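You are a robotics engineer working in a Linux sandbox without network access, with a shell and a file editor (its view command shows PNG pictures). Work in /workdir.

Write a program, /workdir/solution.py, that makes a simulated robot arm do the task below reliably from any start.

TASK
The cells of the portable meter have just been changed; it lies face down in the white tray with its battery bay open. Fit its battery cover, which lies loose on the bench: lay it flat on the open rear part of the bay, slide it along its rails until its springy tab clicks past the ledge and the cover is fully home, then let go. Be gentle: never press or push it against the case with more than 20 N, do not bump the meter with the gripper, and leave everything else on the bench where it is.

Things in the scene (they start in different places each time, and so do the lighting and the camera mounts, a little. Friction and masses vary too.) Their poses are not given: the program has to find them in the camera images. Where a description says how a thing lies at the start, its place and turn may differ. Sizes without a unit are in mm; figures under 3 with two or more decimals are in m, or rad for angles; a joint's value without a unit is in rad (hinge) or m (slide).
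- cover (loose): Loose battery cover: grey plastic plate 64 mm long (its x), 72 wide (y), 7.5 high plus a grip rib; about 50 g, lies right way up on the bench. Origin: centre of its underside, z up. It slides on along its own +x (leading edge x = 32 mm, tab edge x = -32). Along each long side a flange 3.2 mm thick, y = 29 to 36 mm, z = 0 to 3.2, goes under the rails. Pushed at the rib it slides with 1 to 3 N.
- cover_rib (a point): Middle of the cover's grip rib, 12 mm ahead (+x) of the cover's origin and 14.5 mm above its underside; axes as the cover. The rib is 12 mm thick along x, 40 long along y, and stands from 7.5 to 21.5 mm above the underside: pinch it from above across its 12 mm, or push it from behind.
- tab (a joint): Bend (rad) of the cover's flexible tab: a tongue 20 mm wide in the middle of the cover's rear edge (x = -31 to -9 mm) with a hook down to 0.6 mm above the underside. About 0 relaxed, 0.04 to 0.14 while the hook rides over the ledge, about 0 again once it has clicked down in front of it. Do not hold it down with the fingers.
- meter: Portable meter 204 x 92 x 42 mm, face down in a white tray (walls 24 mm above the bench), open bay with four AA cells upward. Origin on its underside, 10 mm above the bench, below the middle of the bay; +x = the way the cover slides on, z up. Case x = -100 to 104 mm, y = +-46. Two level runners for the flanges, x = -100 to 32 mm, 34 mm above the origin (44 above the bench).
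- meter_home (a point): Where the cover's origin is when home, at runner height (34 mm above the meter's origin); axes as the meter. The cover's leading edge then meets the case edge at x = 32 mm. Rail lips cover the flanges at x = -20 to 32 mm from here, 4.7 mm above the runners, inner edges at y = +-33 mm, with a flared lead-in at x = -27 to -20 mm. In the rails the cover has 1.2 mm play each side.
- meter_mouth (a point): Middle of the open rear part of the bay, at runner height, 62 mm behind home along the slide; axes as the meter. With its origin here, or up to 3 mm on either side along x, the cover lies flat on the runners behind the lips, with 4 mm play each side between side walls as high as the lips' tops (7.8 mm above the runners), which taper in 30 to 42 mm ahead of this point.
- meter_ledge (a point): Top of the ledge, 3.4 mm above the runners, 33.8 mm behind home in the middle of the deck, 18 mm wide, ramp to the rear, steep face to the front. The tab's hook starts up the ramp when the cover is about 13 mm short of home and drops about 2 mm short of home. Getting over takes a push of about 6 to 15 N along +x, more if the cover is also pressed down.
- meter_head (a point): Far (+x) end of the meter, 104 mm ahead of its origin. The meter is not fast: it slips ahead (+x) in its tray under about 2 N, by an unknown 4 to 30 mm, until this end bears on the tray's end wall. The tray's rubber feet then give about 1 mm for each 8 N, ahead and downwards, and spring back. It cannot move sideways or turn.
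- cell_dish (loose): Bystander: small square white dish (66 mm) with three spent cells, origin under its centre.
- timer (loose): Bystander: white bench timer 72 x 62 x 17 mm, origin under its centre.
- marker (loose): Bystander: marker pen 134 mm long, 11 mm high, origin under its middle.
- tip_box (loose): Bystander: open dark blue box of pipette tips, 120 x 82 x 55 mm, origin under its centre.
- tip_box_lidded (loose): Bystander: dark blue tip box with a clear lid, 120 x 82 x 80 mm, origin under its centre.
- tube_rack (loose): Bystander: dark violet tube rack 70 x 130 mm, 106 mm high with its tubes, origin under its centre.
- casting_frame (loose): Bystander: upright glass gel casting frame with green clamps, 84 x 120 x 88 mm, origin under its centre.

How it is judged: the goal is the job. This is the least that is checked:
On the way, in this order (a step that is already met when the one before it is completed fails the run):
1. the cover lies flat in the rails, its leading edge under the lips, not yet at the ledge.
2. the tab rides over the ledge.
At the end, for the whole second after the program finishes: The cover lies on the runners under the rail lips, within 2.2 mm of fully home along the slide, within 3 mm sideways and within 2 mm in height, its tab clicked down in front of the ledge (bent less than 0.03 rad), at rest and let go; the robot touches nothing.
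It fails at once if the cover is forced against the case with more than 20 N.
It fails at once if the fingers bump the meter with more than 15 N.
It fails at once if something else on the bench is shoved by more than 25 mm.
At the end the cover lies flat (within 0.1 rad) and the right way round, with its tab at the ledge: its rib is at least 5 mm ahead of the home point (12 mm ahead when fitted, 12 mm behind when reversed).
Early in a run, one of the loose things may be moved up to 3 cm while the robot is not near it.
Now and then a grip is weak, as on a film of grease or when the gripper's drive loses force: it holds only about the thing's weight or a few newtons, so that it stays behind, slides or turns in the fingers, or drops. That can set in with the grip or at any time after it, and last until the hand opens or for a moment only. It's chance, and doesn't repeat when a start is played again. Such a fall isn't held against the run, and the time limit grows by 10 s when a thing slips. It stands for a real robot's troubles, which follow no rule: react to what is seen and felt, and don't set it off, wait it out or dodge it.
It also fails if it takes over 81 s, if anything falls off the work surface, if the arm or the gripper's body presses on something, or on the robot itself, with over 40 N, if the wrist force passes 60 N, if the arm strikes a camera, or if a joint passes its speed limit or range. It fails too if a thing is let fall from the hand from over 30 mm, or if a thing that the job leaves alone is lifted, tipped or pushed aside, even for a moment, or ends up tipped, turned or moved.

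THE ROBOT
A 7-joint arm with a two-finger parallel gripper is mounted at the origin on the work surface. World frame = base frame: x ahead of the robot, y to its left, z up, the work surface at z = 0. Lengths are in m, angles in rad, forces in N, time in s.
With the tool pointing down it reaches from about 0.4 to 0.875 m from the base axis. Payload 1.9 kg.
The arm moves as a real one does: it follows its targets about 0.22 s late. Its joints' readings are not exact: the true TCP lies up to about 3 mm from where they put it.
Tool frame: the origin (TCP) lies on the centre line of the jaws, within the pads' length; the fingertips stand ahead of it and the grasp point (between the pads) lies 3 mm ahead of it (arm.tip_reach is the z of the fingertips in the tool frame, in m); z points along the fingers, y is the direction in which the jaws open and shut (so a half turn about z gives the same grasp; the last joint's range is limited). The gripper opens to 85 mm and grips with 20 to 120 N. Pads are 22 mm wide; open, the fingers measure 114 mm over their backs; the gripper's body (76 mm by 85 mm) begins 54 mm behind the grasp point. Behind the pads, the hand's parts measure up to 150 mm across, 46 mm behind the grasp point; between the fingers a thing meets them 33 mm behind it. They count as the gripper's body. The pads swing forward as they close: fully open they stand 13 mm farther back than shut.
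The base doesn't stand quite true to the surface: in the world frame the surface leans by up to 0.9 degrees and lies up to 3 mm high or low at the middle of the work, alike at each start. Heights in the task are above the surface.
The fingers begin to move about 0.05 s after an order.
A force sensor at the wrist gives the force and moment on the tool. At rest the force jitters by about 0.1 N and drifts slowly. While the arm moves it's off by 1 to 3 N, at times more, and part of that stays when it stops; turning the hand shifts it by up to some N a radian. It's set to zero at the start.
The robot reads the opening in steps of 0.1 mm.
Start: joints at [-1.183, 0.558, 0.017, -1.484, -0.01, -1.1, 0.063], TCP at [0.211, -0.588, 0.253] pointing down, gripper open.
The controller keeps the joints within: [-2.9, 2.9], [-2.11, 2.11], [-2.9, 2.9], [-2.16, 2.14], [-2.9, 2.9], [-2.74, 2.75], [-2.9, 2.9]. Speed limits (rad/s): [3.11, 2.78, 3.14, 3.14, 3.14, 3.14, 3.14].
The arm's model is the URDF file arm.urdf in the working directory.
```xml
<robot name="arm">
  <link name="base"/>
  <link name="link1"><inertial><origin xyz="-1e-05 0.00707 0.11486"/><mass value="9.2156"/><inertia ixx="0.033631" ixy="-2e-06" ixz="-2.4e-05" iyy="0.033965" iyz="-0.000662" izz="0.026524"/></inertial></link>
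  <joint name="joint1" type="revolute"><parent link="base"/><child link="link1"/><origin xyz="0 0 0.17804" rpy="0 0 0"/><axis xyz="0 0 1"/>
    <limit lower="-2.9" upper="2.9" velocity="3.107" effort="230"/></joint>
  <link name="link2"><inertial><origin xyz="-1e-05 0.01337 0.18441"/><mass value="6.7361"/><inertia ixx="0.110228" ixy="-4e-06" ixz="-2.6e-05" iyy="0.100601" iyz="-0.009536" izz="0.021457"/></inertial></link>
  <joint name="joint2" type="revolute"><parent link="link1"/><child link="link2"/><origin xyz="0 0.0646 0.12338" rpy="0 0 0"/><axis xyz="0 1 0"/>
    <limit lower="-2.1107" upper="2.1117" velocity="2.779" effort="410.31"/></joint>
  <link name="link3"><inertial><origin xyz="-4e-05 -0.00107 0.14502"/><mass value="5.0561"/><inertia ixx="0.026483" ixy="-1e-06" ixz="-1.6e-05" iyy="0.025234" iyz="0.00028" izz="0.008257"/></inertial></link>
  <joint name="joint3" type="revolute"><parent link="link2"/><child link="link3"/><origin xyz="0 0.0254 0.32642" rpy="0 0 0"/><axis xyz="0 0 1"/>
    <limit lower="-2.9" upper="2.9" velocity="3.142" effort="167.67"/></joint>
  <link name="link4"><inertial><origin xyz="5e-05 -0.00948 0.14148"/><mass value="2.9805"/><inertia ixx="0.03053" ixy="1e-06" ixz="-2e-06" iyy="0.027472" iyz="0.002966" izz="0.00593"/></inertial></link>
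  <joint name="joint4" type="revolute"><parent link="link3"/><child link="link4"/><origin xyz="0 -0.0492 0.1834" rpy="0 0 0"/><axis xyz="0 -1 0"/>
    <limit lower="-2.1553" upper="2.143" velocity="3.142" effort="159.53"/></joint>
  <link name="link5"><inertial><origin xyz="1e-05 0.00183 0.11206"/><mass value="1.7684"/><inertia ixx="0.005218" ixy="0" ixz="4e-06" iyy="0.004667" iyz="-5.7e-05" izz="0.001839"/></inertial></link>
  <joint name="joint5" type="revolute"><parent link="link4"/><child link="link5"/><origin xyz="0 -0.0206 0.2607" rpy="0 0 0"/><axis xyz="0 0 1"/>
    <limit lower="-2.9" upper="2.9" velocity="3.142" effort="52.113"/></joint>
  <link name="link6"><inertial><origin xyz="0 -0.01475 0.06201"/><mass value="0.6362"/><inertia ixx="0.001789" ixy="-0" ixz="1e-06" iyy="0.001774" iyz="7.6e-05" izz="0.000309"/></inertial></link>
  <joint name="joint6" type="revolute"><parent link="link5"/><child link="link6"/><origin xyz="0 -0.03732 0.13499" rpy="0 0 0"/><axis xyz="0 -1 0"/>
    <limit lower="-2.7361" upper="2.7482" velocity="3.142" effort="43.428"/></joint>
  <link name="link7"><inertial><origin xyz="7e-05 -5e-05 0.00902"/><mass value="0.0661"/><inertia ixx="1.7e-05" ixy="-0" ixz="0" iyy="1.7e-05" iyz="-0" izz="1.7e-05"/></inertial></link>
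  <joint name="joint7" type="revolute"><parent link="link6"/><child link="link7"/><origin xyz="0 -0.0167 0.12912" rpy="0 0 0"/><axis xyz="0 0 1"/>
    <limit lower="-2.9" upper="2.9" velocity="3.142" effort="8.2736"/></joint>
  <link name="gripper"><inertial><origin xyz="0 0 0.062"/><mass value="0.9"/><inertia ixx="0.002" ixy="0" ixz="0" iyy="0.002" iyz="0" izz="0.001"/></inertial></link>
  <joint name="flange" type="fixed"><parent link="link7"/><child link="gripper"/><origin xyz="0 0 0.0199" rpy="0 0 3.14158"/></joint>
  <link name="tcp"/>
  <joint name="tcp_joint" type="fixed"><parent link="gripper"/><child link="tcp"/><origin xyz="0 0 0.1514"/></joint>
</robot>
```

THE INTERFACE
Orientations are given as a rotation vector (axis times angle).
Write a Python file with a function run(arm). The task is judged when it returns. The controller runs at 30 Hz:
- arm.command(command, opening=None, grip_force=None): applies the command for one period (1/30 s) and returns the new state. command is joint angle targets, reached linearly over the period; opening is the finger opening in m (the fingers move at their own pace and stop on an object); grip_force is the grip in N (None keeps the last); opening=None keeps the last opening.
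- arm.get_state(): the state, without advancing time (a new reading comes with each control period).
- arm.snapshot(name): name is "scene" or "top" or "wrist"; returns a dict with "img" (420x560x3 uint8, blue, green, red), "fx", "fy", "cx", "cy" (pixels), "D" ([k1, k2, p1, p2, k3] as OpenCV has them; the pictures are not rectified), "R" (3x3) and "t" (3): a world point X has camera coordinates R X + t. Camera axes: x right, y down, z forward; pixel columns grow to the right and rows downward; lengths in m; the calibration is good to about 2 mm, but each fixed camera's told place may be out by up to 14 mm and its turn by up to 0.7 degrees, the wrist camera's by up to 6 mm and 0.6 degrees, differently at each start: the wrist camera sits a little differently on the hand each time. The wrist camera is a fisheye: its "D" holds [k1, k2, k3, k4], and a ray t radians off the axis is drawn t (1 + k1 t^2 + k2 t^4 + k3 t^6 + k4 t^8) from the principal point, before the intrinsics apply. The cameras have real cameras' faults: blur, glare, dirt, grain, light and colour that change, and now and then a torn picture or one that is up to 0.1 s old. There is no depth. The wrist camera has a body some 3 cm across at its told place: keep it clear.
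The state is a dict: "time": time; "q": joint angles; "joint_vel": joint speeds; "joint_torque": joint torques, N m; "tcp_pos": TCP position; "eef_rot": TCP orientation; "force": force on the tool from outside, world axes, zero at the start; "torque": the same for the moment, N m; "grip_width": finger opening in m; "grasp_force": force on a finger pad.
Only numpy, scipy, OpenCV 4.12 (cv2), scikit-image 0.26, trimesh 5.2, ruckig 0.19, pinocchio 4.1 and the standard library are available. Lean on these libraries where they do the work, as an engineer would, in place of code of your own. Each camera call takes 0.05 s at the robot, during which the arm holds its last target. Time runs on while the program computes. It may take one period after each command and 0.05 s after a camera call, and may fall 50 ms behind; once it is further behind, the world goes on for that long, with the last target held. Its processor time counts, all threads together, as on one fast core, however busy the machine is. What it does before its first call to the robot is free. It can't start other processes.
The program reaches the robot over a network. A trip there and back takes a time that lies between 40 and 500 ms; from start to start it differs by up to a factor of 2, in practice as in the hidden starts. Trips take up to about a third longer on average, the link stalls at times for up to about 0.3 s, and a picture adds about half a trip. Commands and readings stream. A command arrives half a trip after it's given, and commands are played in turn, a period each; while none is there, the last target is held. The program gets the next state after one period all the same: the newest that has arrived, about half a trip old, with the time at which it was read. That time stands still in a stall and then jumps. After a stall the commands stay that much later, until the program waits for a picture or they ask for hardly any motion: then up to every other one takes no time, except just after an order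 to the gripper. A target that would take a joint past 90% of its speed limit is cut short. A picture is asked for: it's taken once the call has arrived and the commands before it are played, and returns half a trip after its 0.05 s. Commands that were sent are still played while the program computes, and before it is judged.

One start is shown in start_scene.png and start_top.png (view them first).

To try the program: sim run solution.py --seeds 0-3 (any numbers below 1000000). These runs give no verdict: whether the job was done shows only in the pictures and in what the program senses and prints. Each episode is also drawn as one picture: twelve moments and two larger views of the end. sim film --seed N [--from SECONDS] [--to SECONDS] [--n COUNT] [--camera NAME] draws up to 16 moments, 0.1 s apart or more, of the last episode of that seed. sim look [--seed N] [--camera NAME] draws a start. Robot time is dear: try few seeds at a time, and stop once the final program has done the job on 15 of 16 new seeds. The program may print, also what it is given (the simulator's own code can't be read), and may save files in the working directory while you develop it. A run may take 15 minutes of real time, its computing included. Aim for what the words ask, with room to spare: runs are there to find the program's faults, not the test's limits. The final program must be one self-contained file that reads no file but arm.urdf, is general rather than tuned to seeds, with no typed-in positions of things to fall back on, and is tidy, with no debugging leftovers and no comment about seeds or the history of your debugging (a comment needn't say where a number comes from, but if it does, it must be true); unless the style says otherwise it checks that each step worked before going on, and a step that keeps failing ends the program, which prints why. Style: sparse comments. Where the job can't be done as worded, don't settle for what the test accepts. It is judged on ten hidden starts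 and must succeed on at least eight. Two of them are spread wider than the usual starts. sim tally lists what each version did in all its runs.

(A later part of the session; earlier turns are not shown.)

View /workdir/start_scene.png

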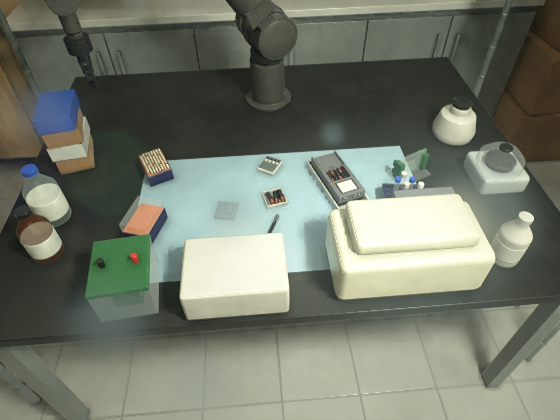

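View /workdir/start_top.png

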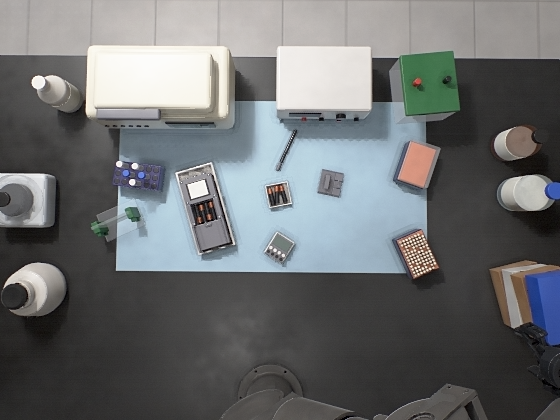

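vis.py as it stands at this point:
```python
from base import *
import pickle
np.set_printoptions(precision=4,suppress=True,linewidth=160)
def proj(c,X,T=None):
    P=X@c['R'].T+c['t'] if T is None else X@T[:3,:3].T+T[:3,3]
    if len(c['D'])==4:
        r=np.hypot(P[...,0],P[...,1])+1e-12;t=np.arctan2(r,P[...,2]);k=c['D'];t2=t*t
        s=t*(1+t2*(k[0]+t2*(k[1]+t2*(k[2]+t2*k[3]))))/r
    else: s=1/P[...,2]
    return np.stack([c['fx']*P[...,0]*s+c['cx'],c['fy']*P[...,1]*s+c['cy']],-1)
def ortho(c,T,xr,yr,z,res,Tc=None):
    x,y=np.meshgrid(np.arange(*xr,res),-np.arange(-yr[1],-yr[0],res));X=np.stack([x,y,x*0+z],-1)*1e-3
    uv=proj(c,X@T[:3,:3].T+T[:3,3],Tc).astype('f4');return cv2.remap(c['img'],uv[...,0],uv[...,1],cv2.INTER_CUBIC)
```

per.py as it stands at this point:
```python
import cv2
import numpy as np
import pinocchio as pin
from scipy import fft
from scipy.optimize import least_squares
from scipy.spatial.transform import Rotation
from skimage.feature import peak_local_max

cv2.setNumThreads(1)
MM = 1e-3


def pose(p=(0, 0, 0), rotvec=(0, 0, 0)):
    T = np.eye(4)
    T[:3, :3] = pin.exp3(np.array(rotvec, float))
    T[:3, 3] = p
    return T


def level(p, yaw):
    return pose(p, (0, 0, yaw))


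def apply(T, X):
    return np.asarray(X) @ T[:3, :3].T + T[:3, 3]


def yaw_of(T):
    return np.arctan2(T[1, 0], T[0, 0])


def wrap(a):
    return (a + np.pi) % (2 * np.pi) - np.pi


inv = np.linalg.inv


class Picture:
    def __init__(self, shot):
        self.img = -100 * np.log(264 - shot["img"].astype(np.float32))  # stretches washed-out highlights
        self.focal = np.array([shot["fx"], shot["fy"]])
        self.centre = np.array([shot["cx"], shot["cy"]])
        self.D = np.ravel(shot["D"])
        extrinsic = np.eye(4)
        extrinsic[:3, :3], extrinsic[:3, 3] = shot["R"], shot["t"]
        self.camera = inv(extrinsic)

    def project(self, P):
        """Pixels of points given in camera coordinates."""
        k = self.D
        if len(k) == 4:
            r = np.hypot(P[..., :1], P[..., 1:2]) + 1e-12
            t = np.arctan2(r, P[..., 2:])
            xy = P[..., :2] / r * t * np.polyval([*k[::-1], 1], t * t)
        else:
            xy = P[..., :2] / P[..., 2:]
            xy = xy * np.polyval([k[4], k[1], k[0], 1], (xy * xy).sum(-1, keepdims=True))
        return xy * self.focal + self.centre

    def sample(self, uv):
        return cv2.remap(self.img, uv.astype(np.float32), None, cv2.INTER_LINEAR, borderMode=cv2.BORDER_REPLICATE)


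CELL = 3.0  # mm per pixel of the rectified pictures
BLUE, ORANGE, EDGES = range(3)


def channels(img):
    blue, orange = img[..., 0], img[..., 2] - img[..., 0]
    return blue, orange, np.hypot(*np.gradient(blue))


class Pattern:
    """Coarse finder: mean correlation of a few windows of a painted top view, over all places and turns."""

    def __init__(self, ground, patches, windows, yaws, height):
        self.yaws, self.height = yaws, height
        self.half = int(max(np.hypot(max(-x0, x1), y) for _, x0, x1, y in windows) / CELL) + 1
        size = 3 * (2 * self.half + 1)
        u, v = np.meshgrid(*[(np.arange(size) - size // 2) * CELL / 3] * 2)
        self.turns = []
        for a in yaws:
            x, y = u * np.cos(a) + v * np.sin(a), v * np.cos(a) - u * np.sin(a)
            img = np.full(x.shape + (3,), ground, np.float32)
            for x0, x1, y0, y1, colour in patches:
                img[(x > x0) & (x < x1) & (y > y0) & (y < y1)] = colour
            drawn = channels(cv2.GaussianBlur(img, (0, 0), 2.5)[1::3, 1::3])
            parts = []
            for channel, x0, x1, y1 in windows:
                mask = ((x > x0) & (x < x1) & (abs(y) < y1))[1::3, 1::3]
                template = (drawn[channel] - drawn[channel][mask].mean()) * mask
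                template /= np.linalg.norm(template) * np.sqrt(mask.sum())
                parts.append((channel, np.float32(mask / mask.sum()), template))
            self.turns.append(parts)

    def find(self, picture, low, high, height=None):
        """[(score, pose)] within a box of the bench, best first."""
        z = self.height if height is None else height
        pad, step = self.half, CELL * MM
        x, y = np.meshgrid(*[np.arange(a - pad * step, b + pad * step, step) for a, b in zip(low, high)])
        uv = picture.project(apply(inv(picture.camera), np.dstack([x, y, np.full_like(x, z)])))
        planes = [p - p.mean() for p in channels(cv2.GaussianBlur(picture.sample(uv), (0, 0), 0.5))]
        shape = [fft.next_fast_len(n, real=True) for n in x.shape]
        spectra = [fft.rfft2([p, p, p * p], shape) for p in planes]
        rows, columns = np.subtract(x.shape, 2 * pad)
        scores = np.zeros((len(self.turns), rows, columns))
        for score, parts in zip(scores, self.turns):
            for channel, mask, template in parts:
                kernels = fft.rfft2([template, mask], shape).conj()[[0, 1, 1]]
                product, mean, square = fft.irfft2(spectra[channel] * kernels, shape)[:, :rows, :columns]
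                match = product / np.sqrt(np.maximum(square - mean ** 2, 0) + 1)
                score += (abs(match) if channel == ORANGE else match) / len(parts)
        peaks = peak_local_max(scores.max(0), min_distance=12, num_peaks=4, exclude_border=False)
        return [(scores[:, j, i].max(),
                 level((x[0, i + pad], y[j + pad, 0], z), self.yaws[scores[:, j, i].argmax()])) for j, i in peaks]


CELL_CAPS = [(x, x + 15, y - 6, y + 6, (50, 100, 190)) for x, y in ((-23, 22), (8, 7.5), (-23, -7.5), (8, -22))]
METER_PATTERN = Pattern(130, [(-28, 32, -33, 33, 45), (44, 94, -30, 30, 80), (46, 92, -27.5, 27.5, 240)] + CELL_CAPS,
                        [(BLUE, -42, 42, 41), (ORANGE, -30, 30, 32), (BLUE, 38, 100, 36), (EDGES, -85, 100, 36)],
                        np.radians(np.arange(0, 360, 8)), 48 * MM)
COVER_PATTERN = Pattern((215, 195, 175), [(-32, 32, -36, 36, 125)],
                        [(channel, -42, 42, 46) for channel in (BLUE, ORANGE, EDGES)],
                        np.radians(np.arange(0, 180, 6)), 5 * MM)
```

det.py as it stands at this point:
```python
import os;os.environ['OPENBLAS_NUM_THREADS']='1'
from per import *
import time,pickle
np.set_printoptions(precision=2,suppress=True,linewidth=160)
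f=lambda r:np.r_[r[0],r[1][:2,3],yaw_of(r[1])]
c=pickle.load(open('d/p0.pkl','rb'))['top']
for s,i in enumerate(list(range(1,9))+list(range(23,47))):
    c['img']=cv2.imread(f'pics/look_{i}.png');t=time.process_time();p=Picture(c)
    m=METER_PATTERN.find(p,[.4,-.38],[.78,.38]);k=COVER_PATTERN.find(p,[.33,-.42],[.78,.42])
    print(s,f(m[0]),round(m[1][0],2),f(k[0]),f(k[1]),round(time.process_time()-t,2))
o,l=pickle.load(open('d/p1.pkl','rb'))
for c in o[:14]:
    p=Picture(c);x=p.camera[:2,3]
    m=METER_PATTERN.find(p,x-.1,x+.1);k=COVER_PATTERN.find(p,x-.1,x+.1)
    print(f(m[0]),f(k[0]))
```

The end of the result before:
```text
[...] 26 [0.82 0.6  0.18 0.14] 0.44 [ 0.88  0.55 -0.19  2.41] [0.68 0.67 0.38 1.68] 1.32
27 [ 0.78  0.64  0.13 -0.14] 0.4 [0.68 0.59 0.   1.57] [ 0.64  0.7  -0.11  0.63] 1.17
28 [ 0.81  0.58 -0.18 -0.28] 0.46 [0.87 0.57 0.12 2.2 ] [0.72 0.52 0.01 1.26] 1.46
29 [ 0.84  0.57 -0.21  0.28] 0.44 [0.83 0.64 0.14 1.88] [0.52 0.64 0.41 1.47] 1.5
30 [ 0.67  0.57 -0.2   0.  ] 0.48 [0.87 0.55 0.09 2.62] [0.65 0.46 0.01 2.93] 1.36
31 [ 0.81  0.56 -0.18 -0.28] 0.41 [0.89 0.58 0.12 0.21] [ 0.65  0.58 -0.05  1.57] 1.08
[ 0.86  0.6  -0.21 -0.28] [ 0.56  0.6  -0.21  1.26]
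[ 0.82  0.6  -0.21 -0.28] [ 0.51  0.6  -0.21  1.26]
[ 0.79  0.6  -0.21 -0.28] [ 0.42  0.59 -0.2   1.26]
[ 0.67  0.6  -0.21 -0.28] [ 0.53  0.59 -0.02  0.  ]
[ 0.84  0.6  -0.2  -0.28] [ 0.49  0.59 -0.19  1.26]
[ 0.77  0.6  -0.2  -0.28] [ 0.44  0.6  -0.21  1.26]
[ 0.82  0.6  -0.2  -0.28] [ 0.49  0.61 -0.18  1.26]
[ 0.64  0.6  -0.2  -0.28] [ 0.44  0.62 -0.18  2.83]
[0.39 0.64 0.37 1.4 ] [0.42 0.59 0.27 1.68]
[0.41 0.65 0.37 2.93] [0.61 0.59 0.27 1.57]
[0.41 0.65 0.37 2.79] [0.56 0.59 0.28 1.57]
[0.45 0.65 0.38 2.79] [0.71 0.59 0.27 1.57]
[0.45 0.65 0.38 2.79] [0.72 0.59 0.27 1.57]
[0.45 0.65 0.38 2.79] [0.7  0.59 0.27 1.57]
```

```bash
cd /workdir; python - <<'E'
from vis import *
for f in ['d/p2_-4420.pkl','d/p2_-478.pkl']:
    o,l,C,M=pickle.load(open(f,'rb'))
    class A:
        def get_state(self):return l[0][1]
    r=Rob(A())
    for c in o[1:]:
        i=[k for k in range(len(l)) if l[k][1] is c['s']][0]
        print([(round(l[k][1]['time'],2),round(float(np.linalg.norm(r.fk(l[k][0])[:3,3]-l[k][1]['tcp_pos'])*1e3),1)) for k in range(i-13,i+3,2) if k<len(l)])
        s=c['s'];T=pose(s['tcp_pos'],Rot.from_rotvec(s['eef_rot']).as_matrix())
        H=np.linalg.inv(T)@np.linalg.inv(pose(c['t'],c['R']));print('   ',H[:3,3]*1e3)
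# yaw reach with joint 3
for q3 in (-.9,-.6,-.3,0,.3,.6,.9):
    q=l[0][0].copy();q[2]=q3;q[0]=0;q[6]=0;q=r.ik(down([.68,0,.03],0),q);q=r.ik(down([.68,0,.03],0),q);print(q3,q)
o=pickle.load(open('d/p0.pkl','rb'))
cv2.imwrite('m.png',cv2.resize(np.hstack([o['top']['img'][30:170,60:480],o['scene']['img'][180:320,80:500]]).reshape(140,2,420,3).transpose(1,0,2,3).reshape(280,420,3),None,fx=4,fy=4,interpolation=cv2.INTER_CUBIC))
E
```

View /workdir/m.png

```text
[(2.43, 194.5), (2.51, 174.6), (2.57, 152.5), (2.62, 130.2), (2.71, 86.7), (2.76, 64.6), (2.83, 37.8), (3.22, 3.0)]
    [  62.8777   15.7529 -119.7051]
[(3.69, 76.4), (3.73, 67.9), (3.82, 47.3), (3.88, 30.8), (3.96, 16.7), (4.03, 8.9), (4.09, 5.1), (4.45, 1.4)]
    [  69.2805   13.6838 -121.5039]
[(5.23, 12.9), (5.3, 8.9), (5.36, 5.9), (5.42, 3.3), (5.5, 1.6), (5.56, 1.1), (5.63, 0.8), (6.0, 0.2)]
    [  68.5465   13.2502 -120.3784]
[(6.95, 10.1), (7.03, 8.7), (7.09, 7.5), (7.17, 6.3), (7.22, 5.5), (7.3, 5.0), (7.37, 4.7), (7.72, 0.8)]
    [  69.6592   12.1742 -119.3004]
[(8.88, 3.7), (8.95, 3.3), (9.01, 3.1), (9.08, 3.0), (9.15, 2.9), (9.22, 2.5), (9.28, 2.0), (9.64, 0.5)]
    [  68.4767   12.7114 -120.8405]
[(11.88, 92.3), (11.97, 55.2), (12.04, 36.1), (12.08, 26.6), (12.17, 13.3), (12.22, 7.8), (12.22, 7.8), (12.73, 1.7)]
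    [  68.0745   13.5716 -120.3337]
[(13.19, 71.7), (13.23, 64.0), (13.32, 43.0), (13.39, 27.6), (13.45, 16.8), (13.53, 7.4), (13.6, 3.8), (13.97, 0.7)]
    [  68.5463   13.4792 -120.0032]
[(15.33, 0.0), (15.39, 0.0), (15.47, 0.0), (15.53, 0.0), (15.59, 0.0), (15.65, 0.0), (15.73, 0.0)]
    [  68.8448   12.6923 -120.3423]
[(3.7, 65.4), (3.72, 60.4), (3.72, 60.4), (3.72, 60.4), (3.97, 12.9), (4.03, 8.1), (4.1, 4.6), (4.55, 0.3)]
    [  68.4708   14.0526 -120.6693]
[(5.48, 47.5), (5.56, 36.4), (5.61, 29.1), (5.68, 19.6), (5.74, 14.0), (5.82, 9.4), (5.89, 7.4), (6.32, 1.5)]
    [  71.5866   13.0314 -121.601 ]
[(7.07, 21.4), (7.14, 13.9), (7.22, 8.9), (7.28, 5.6), (7.34, 3.6), (7.41, 2.2), (7.46, 1.5), (7.93, 0.1)]
    [  68.5432   13.2943 -120.4023]
[(8.91, 9.1), (8.97, 8.1), (9.04, 6.7), (9.11, 5.6), (9.18, 4.7), (9.22, 4.3), (9.3, 4.0), (9.72, 0.7)]
    [  69.6959   12.6811 -119.3092]
[(10.91, 3.2), (10.97, 3.2), (11.04, 3.3), (11.12, 3.6), (11.17, 3.7), (11.23, 3.9), (11.28, 3.7), (11.8, 0.3)]
    [  68.0126   13.3384 -121.0667]
[(14.39, 94.3), (14.43, 81.3), (14.52, 51.1), (14.54, 44.2), (14.6, 30.7), (14.71, 14.3), (14.78, 8.3), (15.11, 1.1)]
    [  69.12     13.0033 -120.4705]
[(15.74, 80.0), (15.8, 69.5), (15.87, 55.2), (15.93, 40.2), (15.99, 28.1), (16.07, 15.6), (16.14, 9.3), (16.58, 0.6)]
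    [  67.9452   14.0289 -120.2342]
[(17.93, 0.1), (18.0, 0.1), (18.07, 0.0), (18.15, 0.0), (18.22, 0.0), (18.26, 0.1), (18.34, 0.1)]
    [  68.7865   13.0607 -120.3541]
-0.9 [ 0.4172  1.2589 -0.9    -1.2272  0.991  -1.0999 -0.5576]
-0.6 [ 0.3327  1.1133 -0.6    -1.2839  0.6748 -0.9457 -0.3986]
-0.3 [ 0.2086  0.9953 -0.3    -1.3627  0.3412 -0.8343 -0.1923]
0 [ 0.0498  0.9114  0.     -1.4575 -0.     -0.7727  0.0498]
0.3 [-0.1348  0.8679  0.3    -1.5569 -0.3308 -0.7672  0.305 ]
0.6 [-0.3302  0.8718  0.6    -1.6479 -0.63   -0.8237  0.5444]
0.9 [-0.5181  0.9329  0.9    -1.7213 -0.886  -0.9484  0.7457]
```

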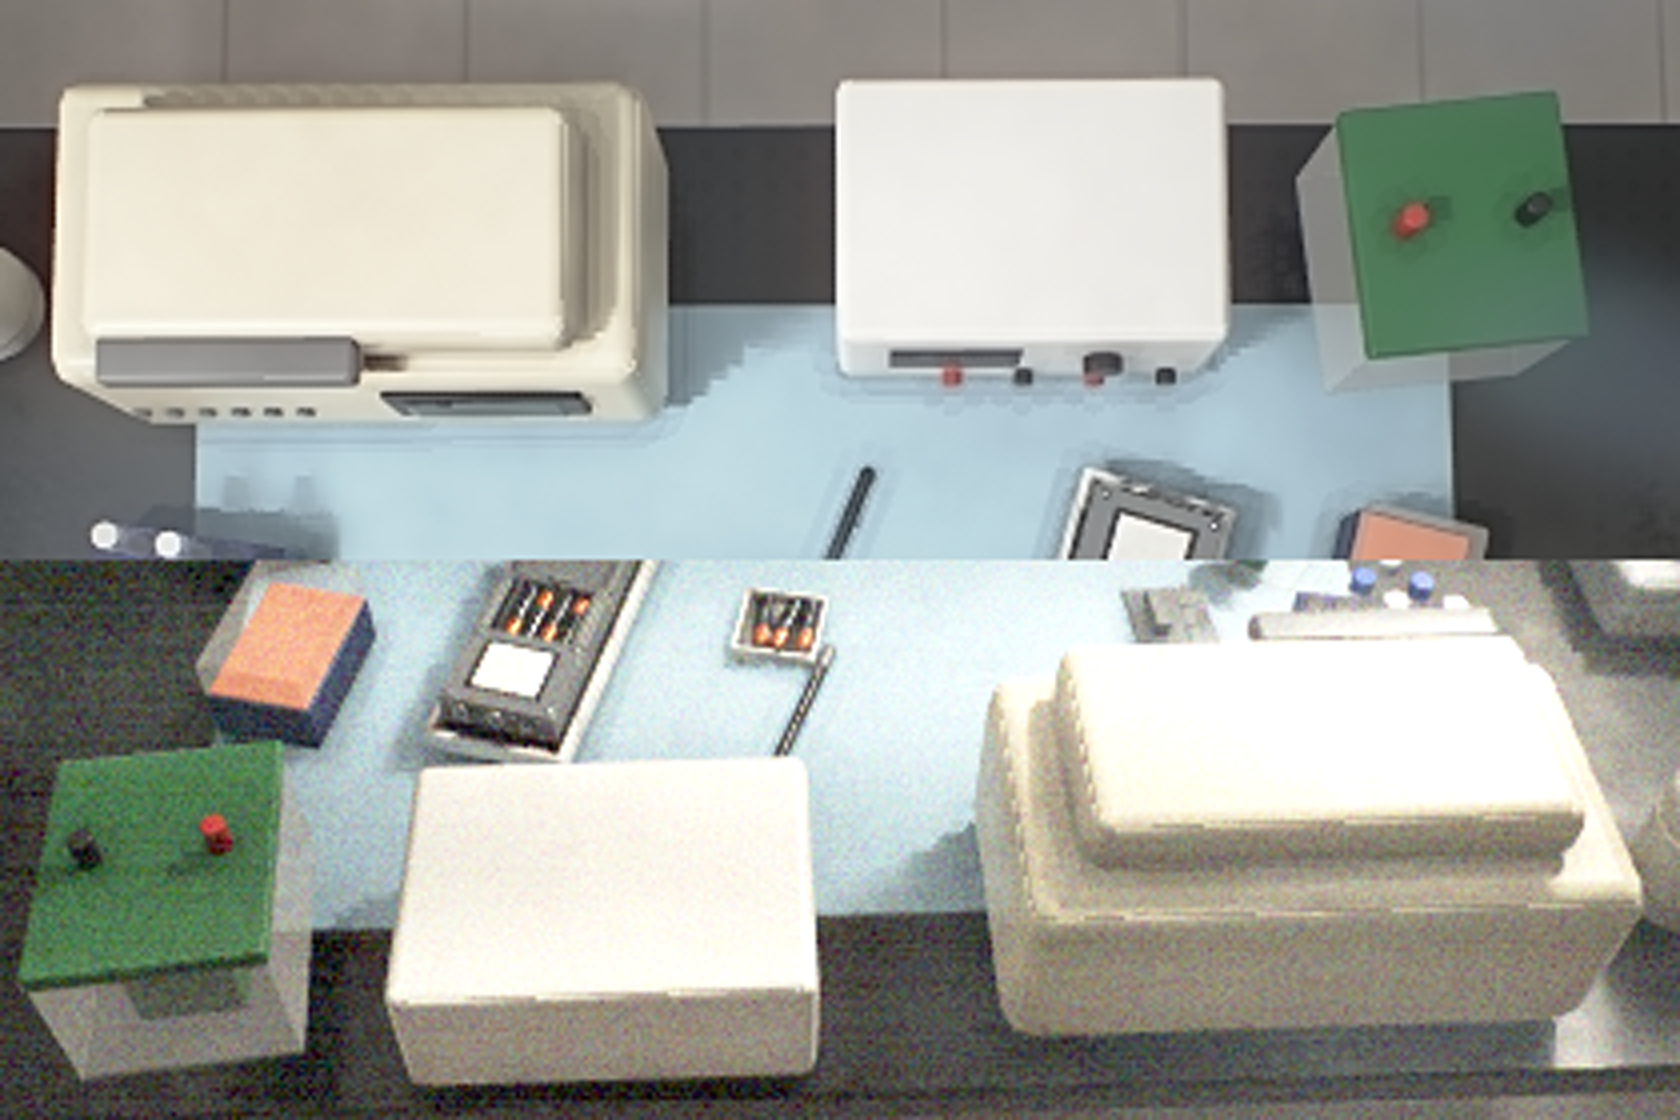

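```bash
cd /workdir; cat > fit.py <<'E'
from per import *
#BEGIN
DARKER, LIGHTER, EITHER, GROOVE = range(4)  # how the inner side of an edge looks against the outer


def edge(a, b, outward, look, drop=0.0, piece=7.0):
    """Rows of (point, half piece, outward, look, drop). Where its side face shows, the edge lies `drop` lower."""
    a, b = np.array(a, float), np.array(b, float)
    n = max(1, round(np.linalg.norm(b - a) / piece))
    return [[*(a + (b - a) * (i + 0.5) / n) * MM, *(b - a) / (2 * n) * MM, *outward, look, drop * MM] for i in range(n)]


def across(x, y, z, sign, look, **options):
    return edge((x, -y, z), (x, y, z), (sign, 0, 0), look, **options)


def along(x0, x1, y, z, look, **options):
    return [row for s in (1, -1) for row in edge((x0, s * y, z), (x1, s * y, z), (0, s, 0), look, **options)]


def rectangle(x0, x1, y, z, look):
    return across(x0, y - 2, z, -1, look) + across(x1, y - 2, z, 1, look) + along(x0 + 2, x1 - 2, y, z, look)


LABEL = np.array(rectangle(46, 92, 27.5, 42.5, LIGHTER) + rectangle(44, 94, 30, 42.5, DARKER))
BAY = np.array(across(32, 30, 42, 1, DARKER) + along(-18, 30, 33, 41.8, DARKER))
METER = np.vstack([LABEL, BAY])
OUTLINE = np.array(along(-30, 30, 36, 3.2, DARKER, drop=3.2) + across(32, 28, 7.5, 1, DARKER, drop=4)
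                   + [r for s in (1, -1) for r in edge((-32, 13 * s, 7.5), (-32, 28 * s, 7.5), (-1, 0, 0), DARKER, 4)])
RIB = np.array(rectangle(6, 18, 20, 21.5, LIGHTER))
SLOTS = np.array(along(-30, -11, 10.7, 7.5, GROOVE))
COVER = np.vstack([OUTLINE, RIB, SLOTS])


def find_edges(picture, T, model, reach):
    """Searches `reach` pixels across each edge piece of a model at T (camera frame).

    Returns rows of (point, image normal, place along the normal, contrast), for the pieces in view."""
    point, half, outward, look, drop = model[:, :3].copy(), model[:, 3:6], model[:, 6:9], model[:, 9], model[:, 10]
    eye = inv(T)[:3, 3]
    point[:, 2] -= drop * (((eye - point) * outward).sum(1) > 0)
    uv, tip, out = (picture.project(apply(T, point + d)) for d in (0, half, outward * MM))
    normal = (tip - uv)[:, ::-1] * [1, -1]
    normal *= (np.sign(((out - uv) * normal).sum(1)) / np.linalg.norm(normal, axis=1))[:, None]
    s = np.arange(-2 * reach - 4, 2 * reach + 5) / 2
    lines = [picture.sample((uv + k * (tip - uv))[:, None] + s[:, None] * normal[:, None], raw=True)
             for k in np.linspace(-0.9, 0.9, 7)]
    profile = gaussian_filter1d(np.mean(lines, 0) @ [0.5, 0.4, 0.1], 1.0, axis=1)
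    step = profile[:, 5:-1] - profile[:, 1:-5]
    groove = np.minimum(profile[:, 6:], profile[:, :-6]) - profile[:, 3:-3]
    response = np.choose(look.astype(int)[:, None], [step, -step, abs(step), groove])
    before, here, after = response[:, :-2], response[:, 1:-1], response[:, 2:]
    s = s[4:-4]
    best = (here * (here > before) * (here >= after) * np.exp(-(s / reach) ** 2)).argmax(1)
    i = np.arange(len(model)), best
    peak = (here[i] > before[i]) & (here[i] >= after[i])
    offset = s[best] + 0.25 * peak * (after[i] - before[i]) / np.maximum(2 * here[i] - before[i] - after[i], 1e-6)
    return np.c_[point, normal, (uv * normal).sum(1) + offset, np.maximum(here[i], 0) * peak, offset]
#END
E
python - <<'E'
s=open('per.py').read()
s=s.replace('''        self.img = -100 * np.log(264 - shot["img"].astype(np.float32))''','''        self.raw = shot["img"].astype(np.float32)
        self.img = -100 * np.log(264 - self.raw)''').replace("def sample(self, uv):\n        return cv2.remap(self.img,","def sample(self, uv, raw=False):\n        return cv2.remap(self.raw if raw else self.img,").replace("from scipy.opt","from scipy.ndimage import gaussian_filter1d\nfrom scipy.opt")
open('per.py','w').write(s)
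E
cat > cal.py <<'E'
import os;os.environ['OPENBLAS_NUM_THREADS']='1'
from fit import *
import pickle
np.set_printoptions(precision=2,suppress=True,linewidth=180)
H=pose([.06875,.01326,-.12034],[-0.2171,-0.2194,1.561])
def draw(p,T,model,E,z=6):
    uv=p.project(apply(T,E[:,:3]));c=uv.mean(0).astype(int);o=c-[50,40]
    im=cv2.resize(p.raw[o[1]:o[1]+80,o[0]:o[0]+100].astype('u1'),None,fx=z,fy=z,interpolation=cv2.INTER_CUBIC)
    m=uv+E[:,3:5]*(E[:,5]-(uv*E[:,3:5]).sum(1))[:,None]
    for a,b,w in zip(uv,m,E[:,6]):
        cv2.circle(im,((a-o+.5)*z).astype(int),2,(0,0,255),-1)
        if w>4:cv2.circle(im,((b-o+.5)*z).astype(int),2,(0,255,0),-1)
    return im
out=[];res={}
for f,ci,mi,flip in [('d/p1.pkl',[9,10,11],[0,1,2,4,5,6,7],2),('d/p2_-4420.pkl',[1,2,4],[6,7,8],1),('d/p2_-478.pkl',[1,2,3,4,5],[6,7,8],2)]:
    o=pickle.load(open(f,'rb'))[0];P=[Picture(c) for c in o]
    x=P[ci[0]].camera[:2,3];C=COVER_PATTERN.find(P[ci[0]],x-.07,x+.07)[0][1]@level((0,0,-.005),flip*np.pi/2)
    x=P[mi[0]].camera[:2,3];M=METER_PATTERN.find(P[mi[0]],x-.07,x+.07)[0][1]@level((0,0,-.038),0)
    sig=np.array([.004]*3+[.007]*3+([.02]*3+[.01,.01,.1])*2);x=np.zeros(18)
    V=[(P[i],0,COVER) for i in ci]+[(P[i],1,METER) for i in mi]
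    def TT(x,p,b):
        d=(x*sig).reshape(3,6);return inv(p.camera@inv(H)@pose(H[:3,3]+d[0,:3])@pose(rotvec=[-0.2171,-0.2194,1.561])@pose(rotvec=d[0,3:]))@(C,M)[b]@pose(d[1+b,:3],d[1+b,3:])
    for reach in (7,5,3,2,2):
        E=[find_edges(p,TT(x,p,b),m,reach) for p,b,m in V]
        def r(x):
            R=np.concatenate([((p.project(apply(TT(x,p,b),e[:,:3]))*e[:,3:5]).sum(1)-e[:,5])*np.minimum(e[:,6]/15,1) for (p,b,m),e in zip(V,E)])/(reach*.25)
            return np.r_[np.sign(R)*np.sqrt(np.log1p(R*R)),x]
        sol=least_squares(r,x);x=sol.x
    d=(x*sig).reshape(3,6)*1e3;print(f,'\n',d,C[2,3],M[2,3]);print(np.sqrt(np.diag(inv(sol.jac.T@sol.jac)))*sig*1e3)
    res[f]=d[0]*1e-3
    E=[find_edges(p,TT(x,p,b),m,2) for p,b,m in V]
    for bb,m in enumerate((COVER,METER)):
        key=[(round(r[0]*1e3,1) if r[6] else 0,round(abs(r[1])*1e3,1) if r[7] else 0,r[9]) for r in m]
        for k in sorted(set(key)):
            i=np.array([q==k for q in key]);print([float(a) for a in k],np.array([np.median(e[i,7]) for e,v in zip(E,V) if v[1]==bb]),np.array([np.median(e[i,6]) for e,v in zip(E,V) if v[1]==bb]).round())
    I=[draw(p,TT(x,p,b),m,e,5) for (p,b,m),e in zip(V,E)];out.append(np.hstack([I[0],I[1],I[len(ci)],I[len(ci)+1]]))
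cv2.imwrite('m.png',np.vstack(out));pickle.dump(res,open('d/he.pkl','wb'))
E
python cal.py
```

View /workdir/m.png

```text
d/p1.pkl 
 [[  4.57  -1.5   -0.05   0.95   6.67   0.43]
 [ -2.3    2.52  -6.06   8.45  -8.62  71.1 ]
 [  0.61   4.45   1.02  -1.86 -15.17 -10.64]] 0.0 0.010000000000000002
[0.35 0.28 3.84 1.83 1.46 1.63 0.27 0.21 3.92 8.39 9.04 7.76 0.19 0.23 3.85 5.95 3.83 2.19]
[-32.0, 0.0, 0.0] [-0.56 -0.66 -0.88] [4. 4. 7.]
[0.0, 10.7, 3.0] [-0.06 -0.04  0.06] [9. 4. 9.]
[0.0, 20.0, 1.0] [ 0.19 -0.17 -0.19] [18. 34. 27.]
[0.0, 36.0, 0.0] [-0.17 -0.36 -0.13] [16. 24. 19.]
[6.0, 0.0, 1.0] [ 0.47  0.53 -0.06] [32. 18. 20.]
[18.0, 0.0, 1.0] [-0.2   0.21 -0.01] [51. 62. 27.]
[32.0, 0.0, 0.0] [ 0.93  1.54 -0.71] [24. 15. 26.]
[0.0, 27.5, 1.0] [-0.57 -0.64 -0.71 -0.92 -0.92 -0.84 -0.61] [71. 83. 84. 84. 75. 72. 55.]
[0.0, 30.0, 0.0] [0.47 0.23 0.28 0.02 0.08 0.21 0.3 ] [49. 57. 51. 61. 56. 45. 33.]
[0.0, 33.0, 0.0] [-0.16 -0.02 -0.05 -0.09 -0.19 -0.03 -0.04] [91. 81. 83. 93. 92. 83. 75.]
[32.0, 0.0, 0.0] [-1.05  1.28 -0.56 -0.23  1.47  0.67  1.14] [71. 41. 70. 55. 38. 39. 53.]
[44.0, 0.0, 0.0] [0.94 0.44 0.95 0.63 0.05 0.89 0.53] [38. 50. 50. 48. 44. 49. 29.]
[46.0, 0.0, 1.0] [-0.25 -0.62 -0.24 -0.32 -0.9  -0.08 -0.68] [59. 76. 75. 76. 57. 67. 56.]
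[92.0, 0.0, 1.0] [-0.96 -0.52 -1.2  -0.95 -0.18 -1.03  0.04] [60. 57. 82. 68. 23. 65. 16.]
[94.0, 0.0, 0.0] [ 0.27  0.66 -0.07 -0.14  0.89  0.3   1.37] [39. 35. 54. 50. 17. 34. 11.]
d/p2_-4420.pkl 
 [[  0.86  -0.97   4.36   4.27   1.36   1.59]
 [  1.74   3.96   3.33  -5.93  -1.14 -10.93]
 [  0.03  -1.91  -4.92   3.42   6.79  68.76]] 0.0 0.010000000000000002
[0.51 0.61 0.65 2.56 3.01 2.06 0.26 0.21 1.01 8.54 8.6  5.92 0.31 0.32 0.81 7.69 5.54 3.27]
[-32.0, 0.0, 0.0] [ 1.66 -0.61 -0.72] [24.  7.  2.]
[0.0, 10.7, 3.0] [-0.23 -0.05  0.23] [10. 10.  2.]
[0.0, 20.0, 1.0] [-0.31 -0.07 -0.07] [23. 12. 20.]
[0.0, 36.0, 0.0] [ 0.08 -0.1   0.04] [35. 23. 39.]
[6.0, 0.0, 1.0] [ 0.06 -0.28 -0.29] [45. 13. 36.]
[18.0, 0.0, 1.0] [-0.6  -0.14 -0.11] [21. 12. 35.]
[32.0, 0.0, 0.0] [ 0.53  0.39 -1.34] [25. 13.  2.]
[0.0, 27.5, 1.0] [-1.25 -1.13 -1.42] [60. 43. 73.]
[0.0, 30.0, 0.0] [0.25 0.44 0.21] [25. 19. 34.]
[0.0, 33.0, 0.0] [ 0.07 -0.1   0.04] [27. 28. 33.]
[32.0, 0.0, 0.0] [0.18 0.08 0.17] [21. 20. 30.]
[44.0, 0.0, 0.0] [1.53 1.61 1.38] [23. 15. 25.]
[46.0, 0.0, 1.0] [-0.12 -0.29 -0.12] [62. 45. 67.]
[92.0, 0.0, 1.0] [-1.65 -1.13 -1.6 ] [58. 38. 66.]
[94.0, 0.0, 0.0] [0.11 1.1  0.11] [20.  7. 24.]
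d/p2_-478.pkl 
 [[  5.74   0.29  -1.74   1.95  -7.42 -11.5 ]
 [ -4.97   3.39  -4.03   3.61   6.74   0.91]
 [ -1.3    5.97  -1.37  -1.52   3.31   5.22]] 0.0 0.010000000000000002
[0.58 0.56 0.53 2.73 2.66 1.9  0.22 0.19 0.51 7.86 7.01 4.77 0.33 0.31 0.72 7.41 5.34 3.27]
[-32.0, 0.0, 0.0] [ 1.72 -2.   -2.   -2.   -2.  ] [33.  0.  0.  0.  0.]
[0.0, 10.7, 3.0] [-0.04 -0.09 -0.31 -0.17 -0.34] [13.  7.  8.  9.  7.]
[0.0, 20.0, 1.0] [-0.4  -0.39 -2.    0.58 -1.42] [22. 20.  0. 17. 13.]
[0.0, 36.0, 0.0] [ 0.13  0.   -0.01 -0.03 -0.04] [55. 44. 42. 47. 42.]
[6.0, 0.0, 1.0] [-0.09  0.11  0.31 -0.02 -0.38] [43. 34. 41. 48. 49.]
[18.0, 0.0, 1.0] [ 0.12  0.04 -0.83 -0.11 -0.1 ] [22. 13.  1. 12. 24.]
[32.0, 0.0, 0.0] [ 0.07 -0.15 -0.43  0.09  0.24] [33. 29. 37. 35. 24.]
[0.0, 27.5, 1.0] [-1.32 -0.76 -1.17] [ 69. 101. 111.]
[0.0, 30.0, 0.0] [0.42 0.69 0.37] [26. 31. 46.]
[0.0, 33.0, 0.0] [-0.08  0.06 -0.14] [36. 46. 54.]
[32.0, 0.0, 0.0] [0.19 0.15 0.19] [25. 34. 34.]
[44.0, 0.0, 0.0] [1.67 1.33 1.48] [21. 23. 35.]
[46.0, 0.0, 1.0] [-0.03 -0.34  0.08] [ 68.  92. 106.]
[92.0, 0.0, 1.0] [-1.57 -0.5  -1.28] [71. 89. 96.]
[94.0, 0.0, 0.0] [ 0.21 -2.    0.29] [17.  0. 30.]
```

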